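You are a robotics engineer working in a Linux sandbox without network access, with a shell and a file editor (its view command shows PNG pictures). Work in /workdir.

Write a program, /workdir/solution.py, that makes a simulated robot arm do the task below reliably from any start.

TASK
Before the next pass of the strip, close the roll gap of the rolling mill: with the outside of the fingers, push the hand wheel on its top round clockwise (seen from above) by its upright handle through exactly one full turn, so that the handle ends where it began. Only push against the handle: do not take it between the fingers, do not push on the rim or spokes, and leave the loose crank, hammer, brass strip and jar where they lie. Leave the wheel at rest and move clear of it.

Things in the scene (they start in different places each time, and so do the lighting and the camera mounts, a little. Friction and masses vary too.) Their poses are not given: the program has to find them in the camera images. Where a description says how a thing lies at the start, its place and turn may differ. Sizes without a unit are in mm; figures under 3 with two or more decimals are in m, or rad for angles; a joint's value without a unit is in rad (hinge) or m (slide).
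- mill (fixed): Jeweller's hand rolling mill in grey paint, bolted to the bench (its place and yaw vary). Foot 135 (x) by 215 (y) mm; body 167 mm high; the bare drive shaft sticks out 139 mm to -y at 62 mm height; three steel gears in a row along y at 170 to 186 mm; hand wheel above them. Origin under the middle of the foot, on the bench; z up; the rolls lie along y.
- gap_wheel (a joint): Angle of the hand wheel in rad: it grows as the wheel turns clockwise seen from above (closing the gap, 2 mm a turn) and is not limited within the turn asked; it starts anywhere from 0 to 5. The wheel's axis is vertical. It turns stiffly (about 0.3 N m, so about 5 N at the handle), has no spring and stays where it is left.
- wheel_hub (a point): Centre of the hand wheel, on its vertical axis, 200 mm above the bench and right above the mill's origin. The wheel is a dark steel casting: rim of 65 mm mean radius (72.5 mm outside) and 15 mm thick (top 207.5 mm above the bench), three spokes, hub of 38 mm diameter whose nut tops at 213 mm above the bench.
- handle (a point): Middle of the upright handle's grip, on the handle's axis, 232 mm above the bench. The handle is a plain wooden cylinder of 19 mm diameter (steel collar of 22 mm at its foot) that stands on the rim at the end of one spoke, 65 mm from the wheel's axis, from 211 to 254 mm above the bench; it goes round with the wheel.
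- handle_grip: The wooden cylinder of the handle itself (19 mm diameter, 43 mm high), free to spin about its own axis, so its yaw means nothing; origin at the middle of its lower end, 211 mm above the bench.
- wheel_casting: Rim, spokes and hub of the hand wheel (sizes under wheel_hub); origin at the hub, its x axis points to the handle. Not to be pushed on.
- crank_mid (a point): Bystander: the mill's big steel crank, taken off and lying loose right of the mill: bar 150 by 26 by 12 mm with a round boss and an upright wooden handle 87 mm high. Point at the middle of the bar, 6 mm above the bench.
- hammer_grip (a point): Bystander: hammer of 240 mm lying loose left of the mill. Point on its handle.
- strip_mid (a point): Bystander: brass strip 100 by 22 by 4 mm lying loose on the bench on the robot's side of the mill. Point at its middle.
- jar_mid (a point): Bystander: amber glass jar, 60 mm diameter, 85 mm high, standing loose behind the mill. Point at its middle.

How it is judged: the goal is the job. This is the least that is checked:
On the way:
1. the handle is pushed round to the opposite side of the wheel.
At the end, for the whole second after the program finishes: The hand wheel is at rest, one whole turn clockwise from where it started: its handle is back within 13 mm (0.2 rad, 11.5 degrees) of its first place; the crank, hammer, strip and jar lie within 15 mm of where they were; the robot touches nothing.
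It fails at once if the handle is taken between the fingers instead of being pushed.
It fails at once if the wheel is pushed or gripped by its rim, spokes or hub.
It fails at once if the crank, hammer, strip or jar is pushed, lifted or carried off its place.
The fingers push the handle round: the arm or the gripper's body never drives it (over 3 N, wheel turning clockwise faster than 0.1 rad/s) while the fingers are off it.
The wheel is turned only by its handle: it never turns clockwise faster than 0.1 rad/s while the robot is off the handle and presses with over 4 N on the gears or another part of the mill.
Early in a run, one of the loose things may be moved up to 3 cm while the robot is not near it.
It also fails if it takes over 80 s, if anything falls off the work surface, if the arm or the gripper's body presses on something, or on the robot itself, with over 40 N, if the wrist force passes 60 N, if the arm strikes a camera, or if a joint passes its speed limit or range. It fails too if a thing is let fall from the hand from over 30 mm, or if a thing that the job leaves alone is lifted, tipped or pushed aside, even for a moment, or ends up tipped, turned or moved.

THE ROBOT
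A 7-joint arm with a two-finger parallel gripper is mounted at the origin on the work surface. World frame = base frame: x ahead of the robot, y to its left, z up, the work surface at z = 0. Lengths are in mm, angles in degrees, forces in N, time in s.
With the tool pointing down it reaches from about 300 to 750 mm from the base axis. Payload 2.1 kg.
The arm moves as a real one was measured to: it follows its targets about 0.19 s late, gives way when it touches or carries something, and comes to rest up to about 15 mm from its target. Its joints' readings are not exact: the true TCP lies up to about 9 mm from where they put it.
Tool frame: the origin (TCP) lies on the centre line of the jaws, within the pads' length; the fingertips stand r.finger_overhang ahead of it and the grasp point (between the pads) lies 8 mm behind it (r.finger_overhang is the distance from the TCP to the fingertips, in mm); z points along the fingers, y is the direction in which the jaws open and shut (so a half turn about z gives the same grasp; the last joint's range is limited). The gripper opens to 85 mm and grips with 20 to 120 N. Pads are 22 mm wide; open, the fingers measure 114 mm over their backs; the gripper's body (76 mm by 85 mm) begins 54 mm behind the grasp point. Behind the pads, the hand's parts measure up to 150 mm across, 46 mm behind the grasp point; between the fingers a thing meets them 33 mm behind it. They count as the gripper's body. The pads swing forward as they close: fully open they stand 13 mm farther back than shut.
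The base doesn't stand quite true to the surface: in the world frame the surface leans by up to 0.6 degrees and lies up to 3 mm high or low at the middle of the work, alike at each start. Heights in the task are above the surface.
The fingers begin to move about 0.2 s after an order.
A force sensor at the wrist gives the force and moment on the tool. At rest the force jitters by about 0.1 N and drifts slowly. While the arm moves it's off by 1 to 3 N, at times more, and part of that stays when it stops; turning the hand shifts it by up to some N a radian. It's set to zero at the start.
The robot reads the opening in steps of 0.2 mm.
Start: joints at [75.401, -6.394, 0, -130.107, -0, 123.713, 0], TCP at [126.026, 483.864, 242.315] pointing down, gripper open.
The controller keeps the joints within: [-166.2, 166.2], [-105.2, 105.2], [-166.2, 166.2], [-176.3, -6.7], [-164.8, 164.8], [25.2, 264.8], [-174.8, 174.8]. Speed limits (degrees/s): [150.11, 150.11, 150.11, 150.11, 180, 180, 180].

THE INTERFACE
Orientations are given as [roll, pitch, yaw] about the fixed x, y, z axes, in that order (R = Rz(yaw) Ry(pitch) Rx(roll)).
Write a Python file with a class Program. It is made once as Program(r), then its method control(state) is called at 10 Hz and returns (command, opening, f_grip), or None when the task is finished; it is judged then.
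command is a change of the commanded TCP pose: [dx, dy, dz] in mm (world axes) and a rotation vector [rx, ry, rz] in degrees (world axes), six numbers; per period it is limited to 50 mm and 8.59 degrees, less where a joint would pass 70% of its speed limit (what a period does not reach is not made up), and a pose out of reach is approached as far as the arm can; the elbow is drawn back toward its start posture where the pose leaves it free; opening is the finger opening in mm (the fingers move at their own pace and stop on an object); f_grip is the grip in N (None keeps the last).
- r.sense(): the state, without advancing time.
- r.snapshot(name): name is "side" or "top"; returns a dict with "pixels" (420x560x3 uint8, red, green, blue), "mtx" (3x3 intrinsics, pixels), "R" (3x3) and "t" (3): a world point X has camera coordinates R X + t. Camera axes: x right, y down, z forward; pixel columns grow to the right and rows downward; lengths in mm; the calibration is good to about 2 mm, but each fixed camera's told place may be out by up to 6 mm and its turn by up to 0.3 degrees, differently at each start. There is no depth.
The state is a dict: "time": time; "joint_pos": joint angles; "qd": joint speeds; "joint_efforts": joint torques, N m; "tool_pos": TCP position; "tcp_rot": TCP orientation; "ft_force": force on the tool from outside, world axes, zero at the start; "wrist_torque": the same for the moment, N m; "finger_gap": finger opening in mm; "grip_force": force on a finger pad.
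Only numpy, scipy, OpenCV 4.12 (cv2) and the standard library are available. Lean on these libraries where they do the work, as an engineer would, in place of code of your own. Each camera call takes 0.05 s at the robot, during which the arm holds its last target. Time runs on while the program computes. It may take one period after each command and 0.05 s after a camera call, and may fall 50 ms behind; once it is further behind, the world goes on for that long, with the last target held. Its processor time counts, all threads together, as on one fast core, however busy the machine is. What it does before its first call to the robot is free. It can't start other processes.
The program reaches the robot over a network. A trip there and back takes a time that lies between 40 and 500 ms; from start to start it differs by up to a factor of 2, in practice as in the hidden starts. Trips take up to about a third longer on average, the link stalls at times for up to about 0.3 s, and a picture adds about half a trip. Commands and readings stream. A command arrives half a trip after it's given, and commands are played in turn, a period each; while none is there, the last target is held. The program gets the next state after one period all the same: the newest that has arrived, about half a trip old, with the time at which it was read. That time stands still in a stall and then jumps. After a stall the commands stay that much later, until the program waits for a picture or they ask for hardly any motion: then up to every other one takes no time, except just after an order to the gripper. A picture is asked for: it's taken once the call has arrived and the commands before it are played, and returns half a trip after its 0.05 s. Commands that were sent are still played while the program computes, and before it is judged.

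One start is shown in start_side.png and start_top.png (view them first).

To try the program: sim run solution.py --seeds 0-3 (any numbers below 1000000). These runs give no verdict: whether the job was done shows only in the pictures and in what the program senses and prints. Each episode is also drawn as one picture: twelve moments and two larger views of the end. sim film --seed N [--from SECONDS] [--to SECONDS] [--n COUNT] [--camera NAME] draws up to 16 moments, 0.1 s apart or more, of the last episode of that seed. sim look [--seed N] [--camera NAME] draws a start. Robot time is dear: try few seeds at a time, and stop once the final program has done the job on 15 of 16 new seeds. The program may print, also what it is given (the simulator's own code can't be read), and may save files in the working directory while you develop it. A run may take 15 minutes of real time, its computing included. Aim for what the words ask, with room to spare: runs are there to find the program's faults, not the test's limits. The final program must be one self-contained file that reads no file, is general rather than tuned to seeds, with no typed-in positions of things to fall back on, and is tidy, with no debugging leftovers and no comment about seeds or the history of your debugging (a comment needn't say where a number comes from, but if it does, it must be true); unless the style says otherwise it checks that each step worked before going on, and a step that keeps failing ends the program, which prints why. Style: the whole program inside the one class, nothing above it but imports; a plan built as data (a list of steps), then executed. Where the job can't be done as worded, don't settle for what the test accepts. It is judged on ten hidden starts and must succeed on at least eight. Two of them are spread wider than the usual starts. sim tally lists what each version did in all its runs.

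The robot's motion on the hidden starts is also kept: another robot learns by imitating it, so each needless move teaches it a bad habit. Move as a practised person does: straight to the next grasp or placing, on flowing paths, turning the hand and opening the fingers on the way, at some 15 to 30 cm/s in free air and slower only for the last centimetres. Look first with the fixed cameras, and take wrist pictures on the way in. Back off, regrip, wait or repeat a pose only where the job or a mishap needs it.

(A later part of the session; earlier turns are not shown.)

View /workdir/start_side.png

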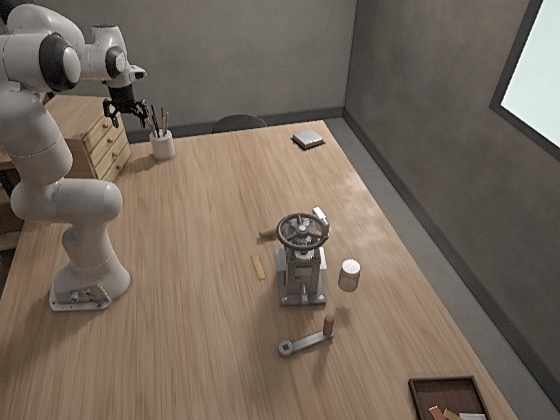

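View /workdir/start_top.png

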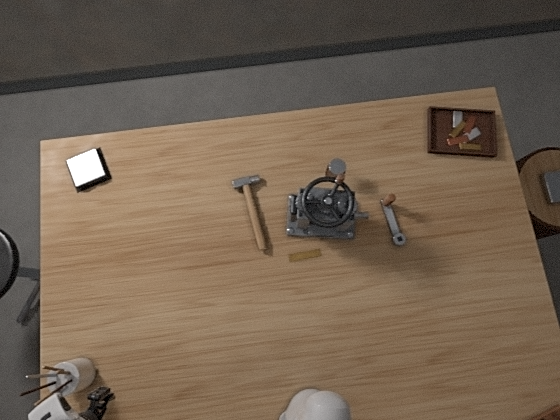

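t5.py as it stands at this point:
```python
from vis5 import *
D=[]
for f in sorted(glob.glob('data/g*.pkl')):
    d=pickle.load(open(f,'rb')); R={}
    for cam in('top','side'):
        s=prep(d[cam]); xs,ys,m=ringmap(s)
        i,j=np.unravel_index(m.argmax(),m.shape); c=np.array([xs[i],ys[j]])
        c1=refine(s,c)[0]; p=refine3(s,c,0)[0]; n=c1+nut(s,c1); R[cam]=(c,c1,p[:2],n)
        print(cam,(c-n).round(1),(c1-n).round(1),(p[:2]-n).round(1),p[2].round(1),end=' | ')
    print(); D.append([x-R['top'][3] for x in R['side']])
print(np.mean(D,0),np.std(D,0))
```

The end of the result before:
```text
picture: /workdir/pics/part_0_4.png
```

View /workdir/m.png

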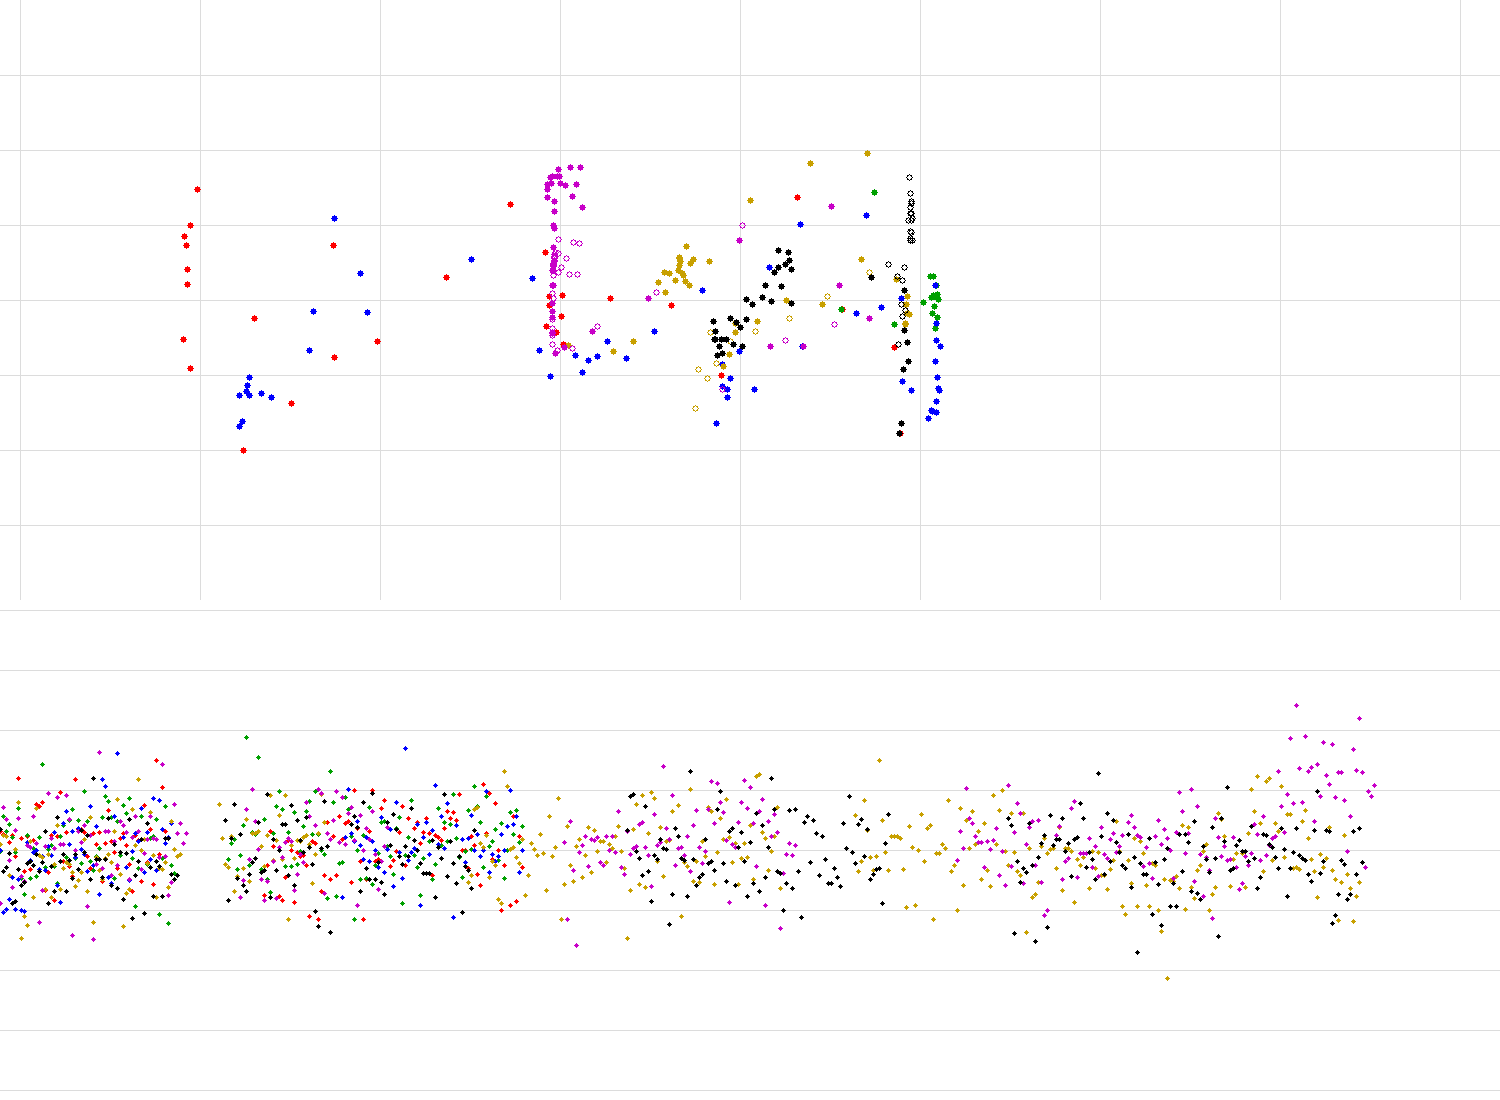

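```bash
cd /workdir; cat > tol.py <<'E'
import numpy as np
C=np.array([(sx*a,sy*b) for a,b in((11,8),(6.5,14.5)) for sx in(1,-1) for sy in(1,-1)],float)
def boundary(al):
    R=np.array([[np.cos(al),-np.sin(al)],[np.sin(al),np.cos(al)]])
    pts=[]
    for a,b in((11,8),(6.5,14.5)):
        u=np.linspace(-1,1,200)
        for s in(1,-1): pts+=[np.c_[u*a,0*u+s*b],np.c_[0*u+s*a,u*b]]
    P=np.vstack(pts)@R.T
    y=np.arange(-20,20,.1); dy=y[:,None]-P[None,:,1]
    x=np.where(abs(dy)<9.5,P[None,:,0]+np.sqrt(np.clip(9.5**2-dy**2,0,None)),-99).max(1)
    return y,x
for k in(.45,.7):
  print('k',k)
  for al in range(0,91,10):
    y,x=boundary(np.radians(al)); sl=-np.gradient(x,y); e=y-5.5/k*sl; ok=(x>0)
    print(al,'%.1f %.1f  half %.1f mid %.1f'%(e[ok&(abs(sl)<2)].min(),e[ok&(abs(sl)<2)].max(),np.ptp(e[ok&(abs(sl)<2)])/2,(e[ok&(abs(sl)<2)].min()+e[ok&(abs(sl)<2)].max())/2))
E
python3 tol.py
cat > t10.py <<'E'
import pickle,numpy as np,glob
from scipy.spatial.transform import Rotation as Ro
np.set_printoptions(precision=2,suppress=True,linewidth=200)
# regress tracking error on velocity, friction and force in the arm's radial / lateral / vertical axes
X=[];Y=[]
for f in sorted(glob.glob('data/e[23]_*')):
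    log,pics,_=pickle.load(open(f,'rb'))
    P=np.array([l[1] for l in log]);Q=np.array([l[0]['tool_pos'] for l in log]);t=np.array([l[0]['time'] for l in log]);M=np.array([l[0]['wrist_torque'] for l in log])
    F=np.c_[-M[:,1],M[:,0]]/.255
    idx=[i for i,l in enumerate(log) if l[3] in('push','z243','z231') and i>58]
    az=np.arctan2(Q[:,1],Q[:,0]); E=np.stack([np.c_[np.cos(az),np.sin(az)],np.c_[-np.sin(az),np.cos(az)]],1)
    V=np.gradient(Q[:,:2],axis=0)*10
    for ax in(0,1):
        best=None
        for d in (2,3,4,5):
            e=np.array([(P[i-d,:2]-Q[i,:2])@E[i,ax] for i in idx]); A=np.array([[V[i]@E[i,ax],np.tanh(V[i]@E[i,ax]/8),-F[i]@E[i,ax],1] for i in idx])
            w,*_=np.linalg.lstsq(A,e,rcond=None); r=np.std(e-A@w)
            if best is None or r<best[0]: best=(r,d,w)
        print(f,ax,'rms %.1f delay %d'%best[:2],best[2])
E
python3 t10.py
```

```text
k 0.45
0 -13.9 13.9  half 13.9 mid -0.0
10 -13.1 14.1  half 13.6 mid 0.5
20 -11.9 10.0  half 10.9 mid -0.9
30 -10.4 10.1  half 10.3 mid -0.2
40 -9.1 9.0  half 9.1 mid -0.1
50 -9.7 5.3  half 7.5 mid -2.2
60 -10.5 5.4  half 8.0 mid -2.5
70 -10.3 7.0  half 8.7 mid -1.7
80 -11.1 8.1  half 9.6 mid -1.5
90 -8.4 8.4  half 8.4 mid -0.0
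k 0.7
0 -14.9 14.9  half 14.9 mid 0.0
10 -13.5 15.8  half 14.7 mid 1.1
20 -11.8 11.7  half 11.7 mid -0.1
30 -9.7 12.6  half 11.2 mid 1.5
40 -10.6 12.7  half 11.7 mid 1.0
50 -13.4 10.5  half 12.0 mid -1.4
60 -13.1 6.3  half 9.7 mid -3.4
70 -11.5 8.0  half 9.7 mid -1.7
80 -11.5 9.8  half 10.7 mid -0.8
90 -11.1 11.1  half 11.1 mid -0.0
data/e2_511.pkl 0 rms 1.9 delay 5 [ 0.    3.58  1.83 -1.13]
data/e2_511.pkl 1 rms 2.4 delay 3 [ 0.14  3.28  1.85 -1.69]
data/e2_521.pkl 0 rms 1.7 delay 4 [ 0.09  2.76  1.11 -2.19]
data/e2_521.pkl 1 rms 2.5 delay 2 [ 0.24  1.38  2.3  -0.52]
data/e2_611.pkl 0 rms 1.5 delay 5 [ 0.05  1.95  1.56 -1.23]
data/e2_611.pkl 1 rms 2.0 delay 3 [ 0.11  2.1   2.39 -0.21]
data/e3_511.pkl 0 rms 2.0 delay 5 [-0.27 11.    1.17  2.95]
data/e3_511.pkl 1 rms 2.0 delay 3 [-1.7  22.37  2.19  0.81]
data/e3_601.pkl 0 rms 1.8 delay 4 [0.02 8.35 1.66 3.21]
data/e3_601.pkl 1 rms 2.1 delay 5 [ 0.22  0.6   2.61 -0.28]
data/e3_635.pkl 0 rms 1.7 delay 5 [ 0.03  5.28  1.53 -0.1 ]
data/e3_635.pkl 1 rms 1.2 delay 4 [-0.81 12.02  2.58 -3.17]
```

```bash
cd /workdir; cat > solution.py <<'E'
import cv2
import numpy as np
from scipy import interpolate, ndimage, optimize
from scipy.spatial.transform import Rotation


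class Program:
    """Pushes the mill's hand wheel one turn clockwise with the outside of the shut fingers.

    The fixed cameras find the wheel and its handle. The hand then circles the hub, turning with
    the wheel as far as the last joint allows, so that one side of the fingers keeps facing the
    handle. The wrist moment tells where the handle bears on the fingers, which re-centres the
    circle and measures the turn. Units: mm, N, s, rad. Bearings run anticlockwise from +x.
    """

    class StepFailed(Exception):
        """A step did not have the effect it should have."""

    PERIOD = 0.1
    MAX_TRIES = 4
    LAST_START = 58.0           # no new try is begun later than this

    # The wheel
    HUB_Z = 200.0
    RIM_RADIUS = 65.0
    RIM_HALF = 7.5
    HANDLE_RADIUS = 9.5
    HANDLE_FOOT, HANDLE_TOP = 211.0, 254.0

    # The hand and arm
    GRIP = 60.0
    FINGER_BLOCKS = ((11.0, 8.0), (6.5, 14.5))  # half sizes (tool x, y) of the shut pads and backs
    LEVER = 255.0               # from the wrist sensor to where the handle bears
    GIVE = 1.9                  # mm the arm yields per N
    STICTION = 2.5              # mm the joints' friction holds the hand back
    SAG = 4.0                   # mm the hand hangs below its target
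    WRIST_RANGE = np.radians(171)   # hand yaw either side of the arm's own bearing

    # The motion
    TIP_Z = 227.0               # fingertips while pushing: above the rim, well down the handle
    RUN_UP = np.radians(32)     # the push starts this far behind the handle
    TRAVEL_SPEED, TRAVEL_ACCEL = 280.0, 350.0
    YAW_SPEED = np.radians(75)
    TOUCH_RATE, TURN_RATE = np.radians(28), np.radians(55)
    TURN_ACCEL = np.radians(55)
    TOUCH_FORCE, MAX_FORCE = 2.0, 20.0
    PUSH_TOLERANCE, TURN_TOLERANCE = np.radians(3), np.radians(8)

    def __init__(self, r):
        self.r = r
        self.state = r.sense()
        self.target = np.array(self.state["tool_pos"], float)
        self.yaw = np.radians(self.state["tcp_rot"][2])
        self.outline = self._finger_outline()
        self.hubs_seen = {}         # hub (x, y) as each camera places it
        self.hub = None             # hub (x, y) as the arm must aim for it
        self.first_bearing = None   # the handle's bearing in the first pictures
        self.turned = 0.0           # clockwise angle done so far
        self.routine = self._execute()

    def control(self, state):
        self.state = state
        pose = next(self.routine, None)
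        if pose is None:
            return None
        target, yaw = pose
        command = np.r_[target - self.target, 0.0, 0.0, np.degrees(yaw - self.yaw)]
        self.target, self.yaw = target, yaw
        return command, 0.0, self.GRIP

    # ---------------------------------------------------------------- the plan

    def _execute(self):
        """Runs the plan. A failed step hands over to its recovery steps, a few times at most."""
        stroke = ["approach", "push", "withdraw", "inspect"]
        steps = {   # name: (action, steps that replace the rest of the plan if it fails)
            "find": (self._find, ["find"] + stroke),
            "approach": (self._approach, ["withdraw", "look"] + stroke),
            "push": (self._push, ["withdraw", "look"] + stroke),
            "withdraw": (self._withdraw, stroke[2:]),
            "look": (self._look, ["look"] + stroke),
            "inspect": (self._inspect, stroke),
        }
        plan, tries = ["find"] + stroke, 1
        while plan:
            name = plan.pop(0)
            action, recovery = steps[name]
            try:
                yield from action() or ()
            except self.StepFailed as failure:
                print(f"{name} failed: {failure}")
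                tries += 1
                if tries > self.MAX_TRIES or self.state["time"] > self.LAST_START:
                    print("giving up: out of tries or time")
                    if name in ("approach", "push"):
                        yield from self._follow(self._exit_path(), self.yaw)
                    return
                plan = list(recovery)
        print(f"done: wheel turned {np.degrees(self.turned):.0f} degrees clockwise")

    def _find(self):
        """Finds the wheel and its handle in both fixed cameras."""
        views = self._pictures()
        self.hubs_seen = {name: self._find_hub(view) for name, view in views.items()}
        top, side = self.hubs_seen["top"], self.hubs_seen["side"]
        if np.linalg.norm(top - side) > 35:
            raise self.StepFailed("the cameras disagree on where the wheel is")
        self.hub = (top + side) / 2
        self.first_bearing = self._find_handle(views)

    def _look(self):
        """Corrects the angle turned so far from where the handle is seen to be."""
        seen = self.first_bearing - self._find_handle(self._pictures())
        self.turned += self._wrap(seen - self.turned)

    def _inspect(self):
        self._look()
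        if abs(2 * np.pi - self.turned) > self.TURN_TOLERANCE:
            raise self.StepFailed(f"the wheel has turned {np.degrees(self.turned):.0f} degrees")

    def _approach(self):
        """Swings over the wheel and down behind the handle, shutting and turning the hand."""
        self._choose_stroke()
        entry, yaw = self._stroke_pose(self.angle)
        behind, _ = self._stroke_pose(self.angle - np.radians(14))
        over = behind + [0, 0, 105]
        rise = self.target + 0.1 * (over - self.target)
        rise[2] = max(over[2] - 30, self.target[2])
        moments = []
        for pose in self._follow([self.target, rise, over, over, over, behind, entry], yaw,
                                 end_speed=self.TOUCH_RATE * self.RIM_RADIUS):
            if np.linalg.norm(self.state["ft_force"]) > 12:
                raise self.StepFailed("the hand met something on the way")
            moments.append(self._tool_moment())
            yield pose
        self.tare = np.median(moments[-8:], axis=0)
        if self.state["finger_gap"] > 3:
            raise self.StepFailed("the fingers did not shut")

    def _push(self):
        """Carries the handle round until it is felt to be back where it began."""
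        self.hub_spread = np.eye(2) * 5.0 ** 2
        self.first_touch = None
        self.lead = np.radians(10)
        rate, untouched, settled, last_time = self.TOUCH_RATE, 0, 0, None
        while True:
            if self.state["time"] != last_time:
                last_time = self.state["time"]
                untouched = 0 if self._feel() else untouched + 1
            if self.first_touch is None:
                if self.angle > self.turned + np.radians(25):
                    raise self.StepFailed("the fingers missed the handle")
                to_go = np.inf
            else:
                if untouched > 3:
                    raise self.StepFailed("the fingers slipped off the handle")
                to_go = self._goal() - self.lead - self.angle
                if to_go < np.radians(0.5):
                    if self.turned > 2 * np.pi - self.PUSH_TOLERANCE:
                        return
                    settled += 1
                    if settled > 7:
                        to_go = np.radians(1)
                    if settled > 25:
                        raise self.StepFailed("the wheel stopped short")
            limit = self.TOUCH_RATE if self.first_touch is None else self.TURN_RATE
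            braking = np.sqrt(1.4 * self.TURN_ACCEL * max(to_go, 0))
            rate = min(rate + self.TURN_ACCEL * self.PERIOD, limit, braking)
            self.angle += min(rate * self.PERIOD, max(to_go, 0))
            yield self._stroke_pose(self.angle)

    def _withdraw(self):
        """Eases off the handle, rises and moves aside, out of the cameras' way."""
        yield from self._follow(self._exit_path(), self.yaw)
        for _ in range(15):
            if np.linalg.norm(self.state["tool_pos"] - self.target) < 90:
                return
            yield self.target, self.yaw
        raise self.StepFailed("the hand did not get clear of the wheel")

    # ---------------------------------------------------------------- motion

    def _choose_stroke(self):
        """Chooses which side of the fingers will face the handle.

        The last joint cannot make a whole turn, so the fingers meet the handle askew at one end
        of the stroke or both. The broad side (tool x) is the better one and may go further askew.
        """
        if self.turned > 2 * np.pi:
            raise self.StepFailed("the wheel is already past a whole turn")
        self.angle = self.turned - self.RUN_UP
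        options = []
        for quarter in range(-8, 9):
            self.facing = quarter * np.pi / 2
            ahead, behind = -self._hand_yaw(self.turned)[1], self._hand_yaw(2 * np.pi)[1]
            may_ahead, may_behind = np.radians((10, 50) if quarter % 2 else (60, 100))
            excess = max(ahead - may_ahead, behind - may_behind, 0)
            options.append((excess, quarter % 2, abs(ahead) + abs(behind), self.facing))
        self.facing = min(options)[-1]

    def _hand_yaw(self, turned):
        """The hand's yaw for the handle at this angle, and how far that trails the ideal one."""
        bearing = self.first_bearing - turned
        x, y = self.hub + self.RIM_RADIUS * self._unit(bearing + np.radians(18))
        ideal = bearing - np.pi / 2 + self.facing
        yaw = np.arctan2(y, x) + np.clip(ideal - np.arctan2(y, x), -self.WRIST_RANGE,
                                         self.WRIST_RANGE)
        return yaw, yaw - ideal

    def _stroke_pose(self, angle):
        """Target position and yaw at this clockwise angle round the hub."""
        bearing = self.first_bearing - angle
        yaw, askew = self._hand_yaw(angle + np.radians(10))
        lean = 0.0
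        if abs(np.sin(self.facing)) < 0.5:
            lean = np.interp(np.degrees(askew), [-55, -25, 0, 15, 30, 45, 60, 90],
                             [-2, 3, 1, 1, 6, 6, 3, 0])
        xy = self.hub + (self.RIM_RADIUS + 1.5 + lean) * self._unit(bearing)
        arm = np.arctan2(xy[1], xy[0])
        axes = np.array([self._unit(arm), self._unit(arm + np.pi / 2)])
        xy += self.STICTION * np.tanh(5 * axes @ self._unit(bearing - np.pi / 2)) @ axes
        return np.r_[xy, self.TIP_Z + self.r.finger_overhang + self.SAG], yaw

    def _exit_path(self):
        x, y = self.target[:2] - self.hub
        back = self.target + np.r_[28 * self._unit(np.arctan2(y, x) + np.pi / 2), 0]
        height = self.HANDLE_TOP + 85
        over = np.r_[back[:2], height]
        return [self.target, back, back, over, over, np.r_[self.hub + [-70, 210], height]]

    def _follow(self, points, yaw, end_speed=0.0):
        """Yields poses along the Bezier curve of these points, turning the hand on the way."""
        curve = interpolate.BPoly(np.array(points)[:, None], [0, 1])(np.linspace(0, 1, 400))
        length = np.r_[0, np.cumsum(np.linalg.norm(np.diff(curve, axis=0), axis=1))]
        speed = np.minimum.reduce([
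            np.full_like(length, self.TRAVEL_SPEED),
            np.sqrt(2 * self.TRAVEL_ACCEL * length),
            np.sqrt(end_speed ** 2 + 1.2 * self.TRAVEL_ACCEL * (length[-1] - length))])
        time = np.r_[0, np.cumsum(2 * np.diff(length) / (speed[1:] + speed[:-1]))]
        first_yaw = self.yaw
        duration = max(time[-1], 1.5 * abs(yaw - first_yaw) / self.YAW_SPEED)
        for share in np.linspace(0, 1, int(np.ceil(duration / self.PERIOD)) + 1)[1:]:
            point = np.array([np.interp(share * time[-1], time, axis) for axis in curve.T])
            yield point, first_yaw + share ** 2 * (3 - 2 * share) * (yaw - first_yaw)

    # ---------------------------------------------------------------- touch

    def _tool_rotation(self):
        return Rotation.from_euler("xyz", self.state["tcp_rot"], degrees=True).as_matrix()

    def _tool_moment(self):
        """Wrist moment in tool axes, N mm. It is a far steadier signal than the wrist force."""
        return 1000 * self._tool_rotation().T @ self.state["wrist_torque"]

    def _finger_outline(self):
        """Points round the cross-section of the shut fingers, in tool x and y."""
        edge = np.linspace(-1, 1, 31)
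        square = np.vstack([np.c_[edge, np.full_like(edge, side)] for side in (-1, 1)])
        square = np.vstack([square, square[:, ::-1]])
        return np.vstack([square * block for block in self.FINGER_BLOCKS])

    def _feel(self):
        """Locates the handle from the wrist moment; False if the fingers are not on it.

        The handle spins freely, so the line of the push passes through its axis.
        """
        moment = self._tool_moment() - self.tare
        push = np.array([-moment[1], moment[0]]) / self.LEVER
        force = np.linalg.norm(push)
        if max(force, abs(self.state["ft_force"][2])) > self.MAX_FORCE:
            raise self.StepFailed("the push takes too much force")
        if force < self.TOUCH_FORCE:
            return False
        along = push / force
        across = np.array([-along[1], along[0]])
        offset = np.clip(-moment[2] / force, -16, 16)
        chord = self.HANDLE_RADIUS ** 2 - (self.outline @ across - offset) ** 2
        reach = np.max((self.outline @ along)[chord > 0] + np.sqrt(chord[chord > 0]))
        to_world = self._tool_rotation()[:2, :2]
        hand = self.state["tool_pos"][:2]
        handle = hand + to_world @ (reach * along + offset * across)

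        # Kalman update of the hub: the handle is always one rim radius from it.
        distance = np.linalg.norm(handle - self.hub)
        outward = (handle - self.hub) / distance
        spread = self.hub_spread + np.eye(2) * 0.2 ** 2
        gain = spread @ outward / (outward @ spread @ outward + (15 / force) ** 2)
        self.hub = self.hub + gain * (distance - self.RIM_RADIUS)
        self.hub_spread = spread - np.outer(gain, outward @ spread)

        if self.first_touch is None:
            self.first_touch, self.turned_at_touch = handle, self.turned
        since_touch = self._angle_of(handle) - self._angle_of(self.first_touch)
        self.turned += self._wrap(self.turned_at_touch + since_touch - self.turned)
        unloaded = hand + self.GIVE * to_world @ push
        lead = self._wrap(self._angle_of(handle) - self._angle_of(unloaded))
        self.lead += 0.4 * (lead - self.lead)
        return True

    def _angle_of(self, xy):
        """Clockwise angle of a point round the hub, from the handle's first bearing."""
        x, y = xy - self.hub
        return self.first_bearing - np.arctan2(y, x)

    def _goal(self):
        """The angle round the hub at which the handle will have made its whole turn."""
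        return 2 * np.pi + self._wrap(self._angle_of(self.first_touch) - self.turned_at_touch)

    # ---------------------------------------------------------------- vision

    def _pictures(self):
        views = {name: dict(self.r.snapshot(name)) for name in ("top", "side")}
        for view in views.values():
            view["rgb"] = view["pixels"].astype(np.float32) + 8
            view["grey"] = view["rgb"].mean(axis=2)
            view["eye"] = -view["R"].T @ view["t"]
        return views

    @staticmethod
    def _sample(view, image, points):
        """The image's values where a 2-D array of world points appears in the view."""
        pixels = (points @ view["R"].T + view["t"]) @ view["mtx"].T
        where = (pixels[..., :2] / pixels[..., 2:]).astype(np.float32)
        return cv2.remap(image, where, None, cv2.INTER_LINEAR, borderMode=cv2.BORDER_REPLICATE)

    @staticmethod
    def _ring(centre, radius, bearing, z):
        return np.stack(np.broadcast_arrays(centre[0] + radius * np.cos(bearing),
                                            centre[1] + radius * np.sin(bearing), z), axis=-1)

    def _find_hub(self, view):
        """Searches the wheel's plane, within the arm's reach, for the two edges of a dark ring."""
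        step = 2.5
        x, y = np.meshgrid(np.arange(200, 900, step), np.arange(-500, 500, step), indexing="ij")
        plane = np.stack([x, y, np.full_like(x, self.HUB_Z)], axis=-1)
        flat = cv2.GaussianBlur(self._sample(view, np.log(view["grey"]), plane), (0, 0), 1)
        gx, gy = cv2.Sobel(flat, -1, 1, 0, scale=1 / 8), cv2.Sobel(flat, -1, 0, 1, scale=1 / 8)
        strength = np.hypot(gx, gy) + 0.04
        u, v = np.meshgrid(*[np.arange(-32, 33) * step] * 2)
        radius = np.hypot(u, v) + 1e-6
        outer, inner = (np.exp(-0.5 * ((radius - self.RIM_RADIUS - edge) / 2) ** 2)
                        for edge in (self.RIM_HALF, -self.RIM_HALF))
        weight = (0.65 * outer / outer.sum() - 0.35 * inner / inner.sum()) / radius
        score = (cv2.filter2D(gx / strength, -1, weight * u)
                 + cv2.filter2D(gy / strength, -1, weight * v))
        if score.max() < 0.3:
            raise self.StepFailed("no hand wheel in sight")
        hub = plane.reshape(-1, 3)[score.argmax(), :2]
        return self._fit_rim(view, self._fit_rim(view, hub))

    def _fit_rim(self, view, hub):
        """Refines the hub by a robust circle fit to the rim's outer edge."""
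        bearing = np.radians(np.arange(0, 360, 3))
        outward = self._ring((0, 0), 1, bearing, 0.0)
        normal = np.cross(np.cross([0, 0, 1], outward), np.r_[hub, self.HUB_Z] - view["eye"])
        slant = np.linalg.norm(normal, axis=1) / abs(np.sum(normal * outward, axis=1))
        shifts = np.arange(-8, 8.1, 0.5)
        radius = self.RIM_RADIUS + self.RIM_HALF * slant[:, None] + shifts
        rays = self._sample(view, view["grey"], self._ring(hub, radius, bearing[:, None], self.HUB_Z))
        rise = ndimage.gaussian_filter1d(rays, 2, axis=1, order=1, mode="nearest")
        edge, contrast = shifts[rise.argmax(axis=1)], rise.max(axis=1)
        weight = np.clip(contrast / np.percentile(contrast, 70), 0, 1) ** 2
        fit = optimize.least_squares(lambda p: weight * (outward[:, :2] @ p[:2] + p[2] - edge),
                                     np.zeros(3), loss="cauchy")
        return hub + fit.x[:2]

    def _find_handle(self, views):
        """The handle's bearing: wood on the rim from above, a brown upright bar from the side."""
        bearing = np.radians(np.arange(360))[:, None]

        top = views["top"]
        patch = self._ring((0, 0), 3, np.radians(np.arange(0, 360, 45)), 0.0)
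        on_rim = self._ring(self.hubs_seen["top"], self.RIM_RADIUS, bearing,
                            self.HUB_Z + self.RIM_HALF) + patch
        red, tint = (self._sample(top, image, on_rim).mean(axis=1) / np.percentile(image, 75)
                     for image in (top["rgb"][..., 0], top["rgb"][..., 0] - top["rgb"][..., 2]))
        wood = red * np.clip(2 * tint, 0, 1)
        spot = wood - np.maximum(np.roll(wood, 18), np.roll(wood, -18))

        side, hub = views["side"], self.hubs_seen["side"]
        sideways = np.cross(np.r_[hub, self.HUB_Z] - side["eye"], [0, 0, 1])
        sideways /= np.linalg.norm(sideways)
        axis = self._ring(hub, self.RIM_RADIUS, bearing,
                          np.arange(self.HANDLE_FOOT + 4, self.HANDLE_TOP - 6, 3))
        warmth = np.log(side["rgb"][..., 0] / side["rgb"][..., 2])
        left, *middle, right = (self._sample(side, warmth, axis + shift * sideways)
                                for shift in (-16, -4, 0, 4, 16))
        bar = np.clip(np.mean(middle, axis=0) - np.maximum(left, right), -0.2, 0.5).mean(axis=1)

        score = ndimage.gaussian_filter1d(spot + bar, 3, mode="wrap")
        best = score.argmax()
        if score[best] - np.roll(score, -best)[25:-25].max() < 0.12:
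            raise self.StepFailed("the handle cannot be made out")
        return bearing[best, 0]

    @staticmethod
    def _unit(bearing):
        return np.array([np.cos(bearing), np.sin(bearing)])

    @staticmethod
    def _wrap(angle):
        return (angle + np.pi) % (2 * np.pi) - np.pi
E
cat > hook.py <<'E'


import pickle, os, time as _t
_Base = Program
class Program(_Base):
    def __init__(s, r):
        s._log=[]; s._pics=[]; s._ph=''; super().__init__(r)
    def _pictures(s):
        v=super()._pictures(); s._pics.append({k:{q:x[q] for q in('pixels','mtx','R','t')} for k,x in v.items()}); return v
    def _push(s):
        s._ph='push'
        try: yield from super()._push()
        finally:
            s._ph='out'; print('push end felt %.1f t %.1f hub shift %s'%(np.degrees(s.turned),s.state['time'],(s.hub-(s.hubs_seen['top']+s.hubs_seen['side'])/2).round(1)))
    def _choose_stroke(s):
        super()._choose_stroke(); s._ph='in'
        print('hub',s.hub.round(),'bearing %.0f facing %.0f askew %.0f..%.0f'%tuple(np.degrees([s.first_bearing,s.facing,s._hand_yaw(s.turned)[1],s._hand_yaw(2*np.pi)[1]])))
    def control(s, st):
        o=super().control(st)
        s._log.append(dict(st=st,ph=s._ph,**{k:np.copy(getattr(s,k,np.nan)) for k in('target','yaw','hub','turned','angle','lead','tare','facing','first_bearing')}))
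        if o is None and s.hub is not None:
            os.makedirs('runs/TAG',exist_ok=True); h=s.hubs_seen['top']
            pickle.dump((s._log,s._pics,s.hubs_seen),open('runs/TAG/%d_%d.pkl'%(h[0],h[1]),'wb'))
        return o
E
cat > dev.sh <<'E'
#!/bin/bash
cat solution.py hook.py | sed "s/TAG/$1/g" > dev.py; sim run dev.py --seeds $2 | grep -v drawn
E
chmod +x dev.sh
cat > off.py <<'E'
import pickle,glob,numpy as np,time
from solution import Program
np.set_printoptions(precision=1,suppress=True,linewidth=200)
for f in sorted(glob.glob('data/g*.pkl')):
    d=pickle.load(open(f,'rb'))
    class R:
        finger_overhang=11.
        def sense(s): return d['st']
        def snapshot(s,n): return d[n]
    p=Program(R()); t=time.time(); p._find(); t=time.time()-t; p._choose_stroke()
    st=dict(d['st'],finger_gap=0); p.state=st
    P=[]
    for pos,yaw in p._approach(): P.append(np.r_[pos,np.degrees(yaw)])
    P=np.array(P); H=p.hub+65*p._unit(p.first_bearing); low=P[:,2]<254+11+12
    print(p.hub,'%.0f'%np.degrees(p.first_bearing),'%.2f'%t,np.degrees([p.facing,p._hand_yaw(0)[1],p._hand_yaw(2*np.pi)[1]]),len(P),P[:,2].max().round(),np.linalg.norm(P[low,:2]-H,axis=1).min().round(),abs(np.diff(P[:,3])).max().round(1),P[-1])
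print(np.c_[P,np.r_[0,np.linalg.norm(np.diff(P[:,:3],axis=0),axis=1)]])
E
python3 off.py
```

```text
[521.7  57.2] 308 0.13 [  0.  -44.9   0. ] 35 333.0 32.0 4.3 [580.1  32.5 242.  175.3]
[ 611.4 -115.7] 123 0.11 [180.  -49.6   0. ] 38 333.0 32.0 3.4 [555.5 -86.3 242.  161. ]
[511.   37.8] 176 0.11 [90.  -2.2 15.8] 34 333.0 33.0 4.2 [449.8   9.1 242.  171. ]
[635.2 -62.5] 342 0.13 [-90.    0.   21.9] 40 333.0 34.0 3.5 [701.9 -49.  242.  167.9]
[638.8 187.2] 332 0.11 [  0.  -56.9   0. ] 35 333.0 33.0 4.8 [702.  188.8 242.  186.9]
[601.7   0.9] 164 0.11 [90.   0.  24.9] 36 333.0 34.0 3.9 [535.6 -14.8 242.  168.3]
[467.4 123.3] 265 0.10 [ 0.   0.  21.1] 33 333.0 35.0 4.7 [496.6  59.3 242.  178.9]
[639.1 -30.4] 53 0.10 [180.    0.   48.7] 37 333.0 34.0 3.6 [647.6  35.5 242.  165. ]
[702.6  31.2] 184 0.11 [ 0.   0.  95.6] 39 333.0 34.0 1.6 [645.6  -6.  242.  116. ]
[439.2  67.1] 112 0.10 [180.  -14.6   3.4] 29 333.0 33.0 5.7 [386.5 109.7 242.  185.3]
[ 611.7 -118.3] 184 0.12 [ 0.   0.  80.5] 40 333.0 33.0 1.5 [ 555.4 -154.9  242.   116. ]
[505.9  28.8] 292 0.15 [  0.  -33.2   0. ] 36 333.0 32.0 4.0 [555.8 -11.8 242.  170.8]
[443.4 236. ] 268 0.11 [ 0.   0.  31.6] 30 333.0 35.0 5.8 [475.7 174.5 242.  191.9]
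[627.  227.5] 327 0.11 [  0. -49.   0.] 35 333.0 32.0 4.9 [690.1 223.3 242.  189.8]
[ 620.  -148.5] 167 0.14 [ 0.   0.  96.5] 41 333.0 34.0 0.9 [ 554.5 -167.3  242.    99. ]
[648.6 165.5] 171 0.11 [90.   0.  32.9] 34 333.0 34.0 4.8 [585.1 141.5 242.  183.6]
[[126.8 482.9 242.5  75.7   0. ]
 [129.6 480.8 246.   76.5   5. ]
 [134.8 476.8 251.   77.8   8.3]
 [142.8 470.7 256.9  79.5  11.6]
 [153.6 462.4 263.1  81.7  14.9]
 [167.2 452.1 269.5  84.3  18.2]
 [183.5 439.6 275.9  87.3  21.6]
 [202.6 425.  282.3  90.5  24.9]
 [223.6 409.  288.5  94.1  27.2]
 [244.9 392.8 294.1  98.   27.3]
 [266.1 376.5 299.1 102.   27.3]
 [287.5 360.2 303.8 106.3  27.3]
 [308.9 343.9 308.  110.7  27.3]
 [330.3 327.5 312.  115.3  27.3]
 [351.8 311.1 315.7 120.   27.3]
 [373.3 294.7 319.1 124.7  27.3]
 [394.8 278.3 322.2 129.5  27.3]
 [416.4 261.9 325.1 134.2  27.3]
 [438.  245.4 327.6 139.   27.3]
 [459.6 228.9 329.8 143.6  27.3]
 [481.2 212.4 331.5 148.2  27.3]
 [502.8 195.9 332.6 152.6  27.2]
 [523.5 180.2 332.7 156.9  26. ]
 [542.6 165.7 331.5 161.   24. ]
 [559.9 152.6 328.1 164.8  22. ]
 [574.8 141.4 321.  168.4  19.9]
 [584.9 134.  308.3 171.7  17.8]
 [589.  131.5 293.1 174.6  15.9]
 [589.9 131.6 279.2 177.2  14. ]
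 [589.7 132.6 267.2 179.4  12. ]
 [588.9 134.2 257.3 181.2  10.1]
 [587.9 136.2 249.5 182.5   8.1]
 [586.7 138.6 244.1 183.3   6.1]
 [585.1 141.5 242.  183.6   3.9]]
```

```bash
cd /workdir; ./dev.sh a 0-5
cat > an.py <<'E'
import pickle,numpy as np,cv2,sys,glob
from solution import Program as P
from scipy.spatial.transform import Rotation as Ro
np.set_printoptions(precision=1,suppress=True,linewidth=200)
def table(f):
    log,pics,hs=pickle.load(open(f,'rb')); L=[l for l in log if l['ph']=='push']; rows=[]
    c=L[-1]['hub']
    for l in L:
        st=l['st'];R=Ro.from_euler('xyz',st['tcp_rot'],degrees=True).as_matrix(); M=1000*R.T@st['wrist_torque']-l['tare']
        push=np.array([-M[1],M[0]])/255;F=np.linalg.norm(push);off=-M[2]/max(F,1); w=R[:2,:2]@push
        b=l['first_bearing']-l['turned']; er=P._unit(b); et=P._unit(b-np.pi/2)
        X=st['tool_pos'][:2]+1.9*w; gam=np.arctan2(*(R[:2,:2].T@et)[::-1]); n=np.arctan2(push[1],push[0])
        rows.append([st['time'],np.degrees(l['turned']),np.degrees(l['angle']),F,np.degrees(P._wrap(gam+l['facing'])),np.degrees(P._wrap(n+l['facing'])),off,np.linalg.norm(X-c)-66.5,np.linalg.norm(l['target'][:2]-c)-66.5,st['tool_pos'][2],np.degrees(l['lead']),st['joint_pos'][6],*(l['hub']-c),st['finger_gap'],st['ft_force'][2]])
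    return np.array(rows),log
if __name__=='__main__':
  if sys.argv[1].endswith('pkl'):
    print('t turned angle F gam n off e ecmd z lead j7 dc dc gap Fz');print(np.array2string(table(sys.argv[1])[0],threshold=99999))
  else:
    T=[]
    for f in sorted(glob.glob(sys.argv[1]+'/*.pkl')):
        r,log=table(f); im=np.full((330,640,3),255,'u1'); t=np.arange(len(r))*6+10
        for g in range(-15,16,5): cv2.line(im,(0,165-g*10),(640,165-g*10),(225,225,225) if g else (150,150,150))
        on=r[:,3]>2
        for v,col in((r[:,3],(0,0,0)),(r[:,4]/9,(200,200,0)),(r[:,5]/9*on,(255,0,0)),(r[:,6]*on,(0,160,0)),(r[:,7],(0,0,255)),(r[:,8],(180,180,255)),(r[:,9]-238,(200,0,200))):
            cv2.polylines(im,[np.c_[t,165-v*10].astype('i4')],False,col,1,cv2.LINE_AA)
        cv2.putText(im,f+' face %.0f'%np.degrees(log[-1]['facing']),(5,15),0,.5,(0,0,0)); T.append(im)
    while len(T)%3: T.append(T[0]*0)
    cv2.imwrite('m.png',np.vstack([np.hstack(T[i:i+3]) for i in range(0,len(T),3)]))
E
python3 an.py runs/a
```

View /workdir/m.png

```text
seed 0: ran (28.37 s)
  peaks (forces smoothed over 0.04 s; joint_speed as a share of its limit): {'wrist_N': 6.51, 'joint_speed': 0.39}
  printed:
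    hub [ 611. -116.] bearing 123 facing 180 askew -50..0
    push end felt 65.8 t 6.4 hub shift [14.7  2.5]
    push failed: the fingers slipped off the handle
    hub [ 626. -113.] bearing 123 facing 180 askew -20..0
    push end felt 32.8 t 12.5 hub shift [17.3  7.5]
    push failed: the fingers slipped off the handle
    hub [ 629. -108.] bearing 123 facing 180 askew -16..0
    push end felt 28.5 t 18.3 hub shift [16.8 10.9]
    push failed: the fingers slipped off the handle
    hub [ 628. -105.] bearing 123 facing 180 askew -16..0
    push end felt 30.0 t 24.7 hub shift [16.8 10.9]
    push failed: the fingers missed the handle
    giving up: out of tries or time
seed 1: ran (30.6 s)
  peaks (forces smoothed over 0.04 s; joint_speed as a share of its limit): {'wrist_N': 8.28, 'joint_speed': 0.42}
  printed:
    hub [522.  57.] bearing 308 facing 0 askew -45..0
    push end felt 39.0 t 6.2 hub shift [  3.  -22.5]
    push failed: the fingers slipped off the handle
    hub [525.  35.] bearing 308 facing 0 askew -35..0
    push end felt 12.3 t 12.8 hub shift [  4.1 -25.8]
    push failed: the fingers slipped off the handle
    hub [526.  31.] bearing 308 facing 0 askew -36..0
    push end felt 21.8 t 19.6 hub shift [  4.9 -30.1]
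    push failed: the fingers slipped off the handle
    hub [527.  27.] bearing 308 facing 0 askew -36..0
    push end felt 13.0 t 26.7 hub shift [  4.9 -30.1]
    push failed: the fingers missed the handle
    giving up: out of tries or time
seed 2: ran (32.04 s)
  peaks (forces smoothed over 0.04 s; joint_speed as a share of its limit): {'wrist_N': 6.88, 'joint_speed': 0.52}
  printed:
    hub [511.  38.] bearing 176 facing 90 askew -2..16
    push end felt 69.4 t 6.4 hub shift [1.2 2.5]
    push failed: the fingers slipped off the handle
    hub [512.  40.] bearing 176 facing 180 askew -31..0
    push end felt 188.6 t 14.6 hub shift [14.5  0.2]
    push failed: the fingers slipped off the handle
    hub [526.  38.] bearing 176 facing 180 askew 0..0
    push end felt 163.4 t 21.4 hub shift [15.7  3.1]
    push failed: the fingers slipped off the handle
    hub [527.  41.] bearing 176 facing 180 askew 0..0
    push end felt 160.7 t 28.2 hub shift [17.1  4.2]
    push failed: the fingers slipped off the handle
    giving up: out of tries or time
seed 3: ran (35.98 s)
  peaks (forces smoothed over 0.04 s; joint_speed as a share of its limit): {'wrist_N': 11.6, 'joint_speed': 0.47}
  printed:
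    hub [635. -62.] bearing 342 facing -90 askew 0..22
    push end felt 282.1 t 11.1 hub shift [-6.4 -9.2]
    push failed: the fingers slipped off the handle
    hub [629. -72.] bearing 342 facing 0 askew 0..0
    push end felt 275.9 t 19.7 hub shift [ -9.6 -16.5]
    push failed: the fingers slipped off the handle
    hub [626. -79.] bearing 342 facing 0 askew 0..0
    push end felt 277.2 t 26.0 hub shift [-13.8 -25.5]
    push failed: the fingers slipped off the handle
    hub [621. -88.] bearing 342 facing 0 askew 0..0
    push end felt 276.0 t 32.4 hub shift [-13.8 -25.5]
    push failed: the fingers missed the handle
    giving up: out of tries or time
seed 4: ran (22.84 s)
  peaks (forces smoothed over 0.04 s; joint_speed as a share of its limit): {'wrist_N': 15.26, 'joint_speed': 0.53}
  printed:
    hub [602.   1.] bearing 164 facing 90 askew 0..25
    push end felt 28.0 t 6.6 hub shift [ 5.5 -7.4]
    push failed: the fingers slipped off the handle
    hub [607.  -7.] bearing 164 facing 180 askew -59..0
    push end felt 358.3 t 18.6 hub shift [10.7 -5. ]
    done: wheel turned 364 degrees clockwise
seed 5: ran (16.04 s)
  peaks (forces smoothed over 0.04 s; joint_speed as a share of its limit): {'wrist_N': 12.15, 'joint_speed': 0.43}
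  printed:
    hub [639. 187.] bearing 332 facing 0 askew -57..0
    push end felt 358.6 t 12.0 hub shift [ 21.6 -27. ]
    done: wheel turned 353 degrees clockwise
6 run
```

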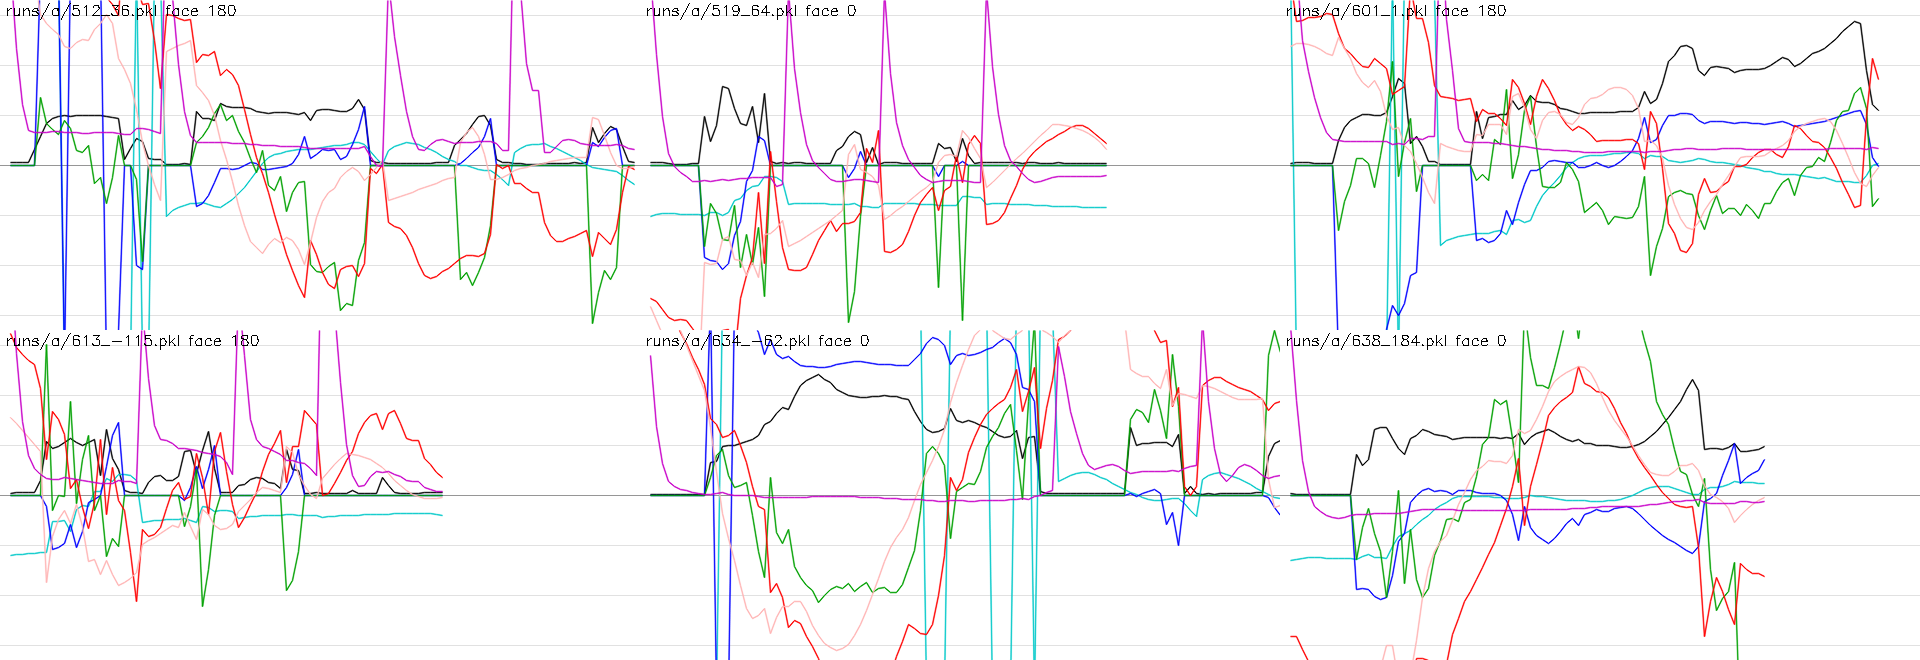

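```bash
cd /workdir; sed -i 's|np.clip(-moment\[2\] / force|np.clip(moment[2] / force|' solution.py; sed -i 's|off=-M\[2\]|off=M[2]|' an.py
cat > rep.py <<'E'
import pickle,glob,numpy as np,sys,cv2
from solution import Program
from scipy import optimize
np.set_printoptions(precision=1,suppress=True,linewidth=200)
im=np.full((900,900,3),255,'u1')
for g in range(-30,31,5): cv2.line(im,(450+g*14,0),(450+g*14,900),(225,225,225));cv2.line(im,(0,450+g*14),(900,450+g*14),(225,225,225))
for f in sorted(glob.glob(sys.argv[1]+'/*.pkl')):
    log,pics,hs=pickle.load(open(f,'rb'))
    class R:
        finger_overhang=11.
        def sense(s): return log[0]['st']
    p=Program(R()); p.hub=c0=(hs['top']+hs['side'])/2; p.first_bearing=float(log[-1]['first_bearing']); p.hub_spread=np.eye(2)*25; p.lead=0
    Hs=[];tr=[]
    for l in log:
        if l['ph']!='push': continue
        p.state=l['st'];p.tare=l['tare'];p.first_touch=None
        if p._feel(): 
            Hs.append(p.first_touch);tr.append(p.hub-c0)
    Hs=np.array(Hs); fit=optimize.least_squares(lambda q:np.linalg.norm(Hs-c0-q[:2],axis=1)-q[2],[0,0,65],loss='soft_l1')
    print(f,len(Hs),fit.x,'rms',fit.fun.std().round(2),'top',hs['top']-c0,'KF',np.array(tr)[[3,8,15,-1]].ravel())
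E
python3 rep.py runs/a
```

```text
runs/a/512_36.pkl 56 [-4.2 -5.3 65.4] rms 1.62 top [ 1.3 -1.4] KF [-4.  -0.2 -4.1 -0.4 -4.2 -4.5 -4.2 -4.6]
runs/a/519_64.pkl 16 [-21017.5  54890.1  58848.9] rms 1.61 top [-2.3  7.7] KF [ 4.6 -7.1  5.7 -6.4  5.6 -6.4  5.6 -6.4]
runs/a/601_1.pkl 82 [ 4.4 -4.5 64.4] rms 1.43 top [-0.6  1. ] KF [ 5.5 -1.   5.9 -1.6  5.5 -6.   4.5 -4.1]
runs/a/613_-115.pkl 21 [-11.4  24.3  36.2] rms 1.66 top [2.3 0.6] KF [ 1.8 -2.4  1.6 -2.3 -1.2 -4.5 -1.6 -4.8]
runs/a/634_-62.pkl 68 [-2.2 -2.1 65.5] rms 1.56 top [-1.1  0. ] KF [-1.8  1.  -2.6  0.1 -5.4 -5.7 -2.4 -1.5]
runs/a/638_184.pkl 69 [ 1.5 -6.1 67.1] rms 2.57 top [ 0.1 -3. ] KF [ 5.9 -4.5  6.8 -4.7  5.1 -6.3  3.4 -1.9]
```

```bash
cd /workdir; ./dev.sh b 0-5; python3 an.py runs/b; python3 rep.py runs/b
```

View /workdir/m.png

```text
seed 0: ran (23.01 s)
  peaks (forces smoothed over 0.04 s; joint_speed as a share of its limit): {'wrist_N': 12.68, 'joint_speed': 0.39}
  printed:
    hub [ 611. -116.] bearing 123 facing 180 askew -50..0
    push end felt 17.3 t 6.5 hub shift [-3.1 -6.1]
    push failed: the fingers slipped off the handle
    hub [ 608. -122.] bearing 123 facing 180 askew -32..0
    push end felt 358.3 t 19.1 hub shift [-1.8 -2.8]
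    done: wheel turned 362 degrees clockwise
seed 1: ran (16.36 s)
  peaks (forces smoothed over 0.04 s; joint_speed as a share of its limit): {'wrist_N': 9.49, 'joint_speed': 0.47}
  printed:
    hub [522.  57.] bearing 308 facing 0 askew -45..0
    push end felt 357.2 t 12.2 hub shift [ 2.9 -3.4]
    done: wheel turned 362 degrees clockwise
seed 2: ran (22.37 s)
  peaks (forces smoothed over 0.04 s; joint_speed as a share of its limit): {'wrist_N': 8.38, 'joint_speed': 0.51}
  printed:
    hub [511.  38.] bearing 176 facing 90 askew -2..16
    push end felt 37.0 t 6.4 hub shift [-4.2 -7.6]
    push failed: the fingers slipped off the handle
    hub [507.  30.] bearing 176 facing 180 askew -48..0
    push end felt 358.1 t 18.3 hub shift [-5.1 -4.1]
    done: wheel turned 363 degrees clockwise
seed 3: ran (17.15 s)
  peaks (forces smoothed over 0.04 s; joint_speed as a share of its limit): {'wrist_N': 5.46, 'joint_speed': 0.69}
  printed:
    hub [635. -62.] bearing 342 facing -90 askew 0..22
    push end felt 357.8 t 13.0 hub shift [-1.3 -0.4]
    done: wheel turned 358 degrees clockwise
seed 4: ran (23.85 s)
  peaks (forces smoothed over 0.04 s; joint_speed as a share of its limit): {'wrist_N': 7.67, 'joint_speed': 0.5}
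  printed:
    hub [602.   1.] bearing 164 facing 90 askew 0..25
    push end felt 50.4 t 7.2 hub shift [ 4.5 -6. ]
    push failed: the fingers slipped off the handle
    hub [606.  -5.] bearing 164 facing 180 askew -24..0
    push end felt 357.7 t 19.7 hub shift [ 5.3 -1.8]
    done: wheel turned 366 degrees clockwise
seed 5: ran (16.5 s)
  peaks (forces smoothed over 0.04 s; joint_speed as a share of its limit): {'wrist_N': 8.49, 'joint_speed': 0.43}
  printed:
    hub [639. 187.] bearing 332 facing 0 askew -57..0
    push end felt 358.3 t 12.4 hub shift [-1.2 -4.9]
    done: wheel turned 364 degrees clockwise
6 run
runs/b/512_36.pkl 83 [-5.1 -4.9 64.1] rms 1.29 top [ 1.3 -1.4] KF [-4.  -0.2 -4.2 -0.5 -4.2 -7.4 -5.  -4.1]
runs/b/519_64.pkl 74 [ 1.8 -3.7 66.8] rms 1.69 top [-2.3  7.7] KF [ 4.1 -6.4  4.4 -7.8  7.5 -5.9  2.9 -3.5]
runs/b/601_1.pkl 80 [ 5.2 -2.8 64.1] rms 1.28 top [-0.6  1. ] KF [ 5.5 -1.   5.9 -1.6  5.1 -4.3  5.3 -1.9]
runs/b/613_-115.pkl 83 [-4.  -3.8 62.6] rms 1.63 top [2.3 0.6] KF [ 1.6 -2.1  1.1 -2.2 -2.1 -5.2 -1.8 -2.7]
runs/b/634_-62.pkl 76 [-3.3  0.1 66.2] rms 1.55 top [-1.1  0. ] KF [-1.9  1.  -2.   1.3 -3.7 -1.9 -1.4 -0.3]
runs/b/638_184.pkl 73 [-0.6 -5.5 65.9] rms 2.62 top [ 0.1 -3. ] KF [ 5.5 -4.3  5.7 -7.1  6.5 -6.  -1.2 -4.9]
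```

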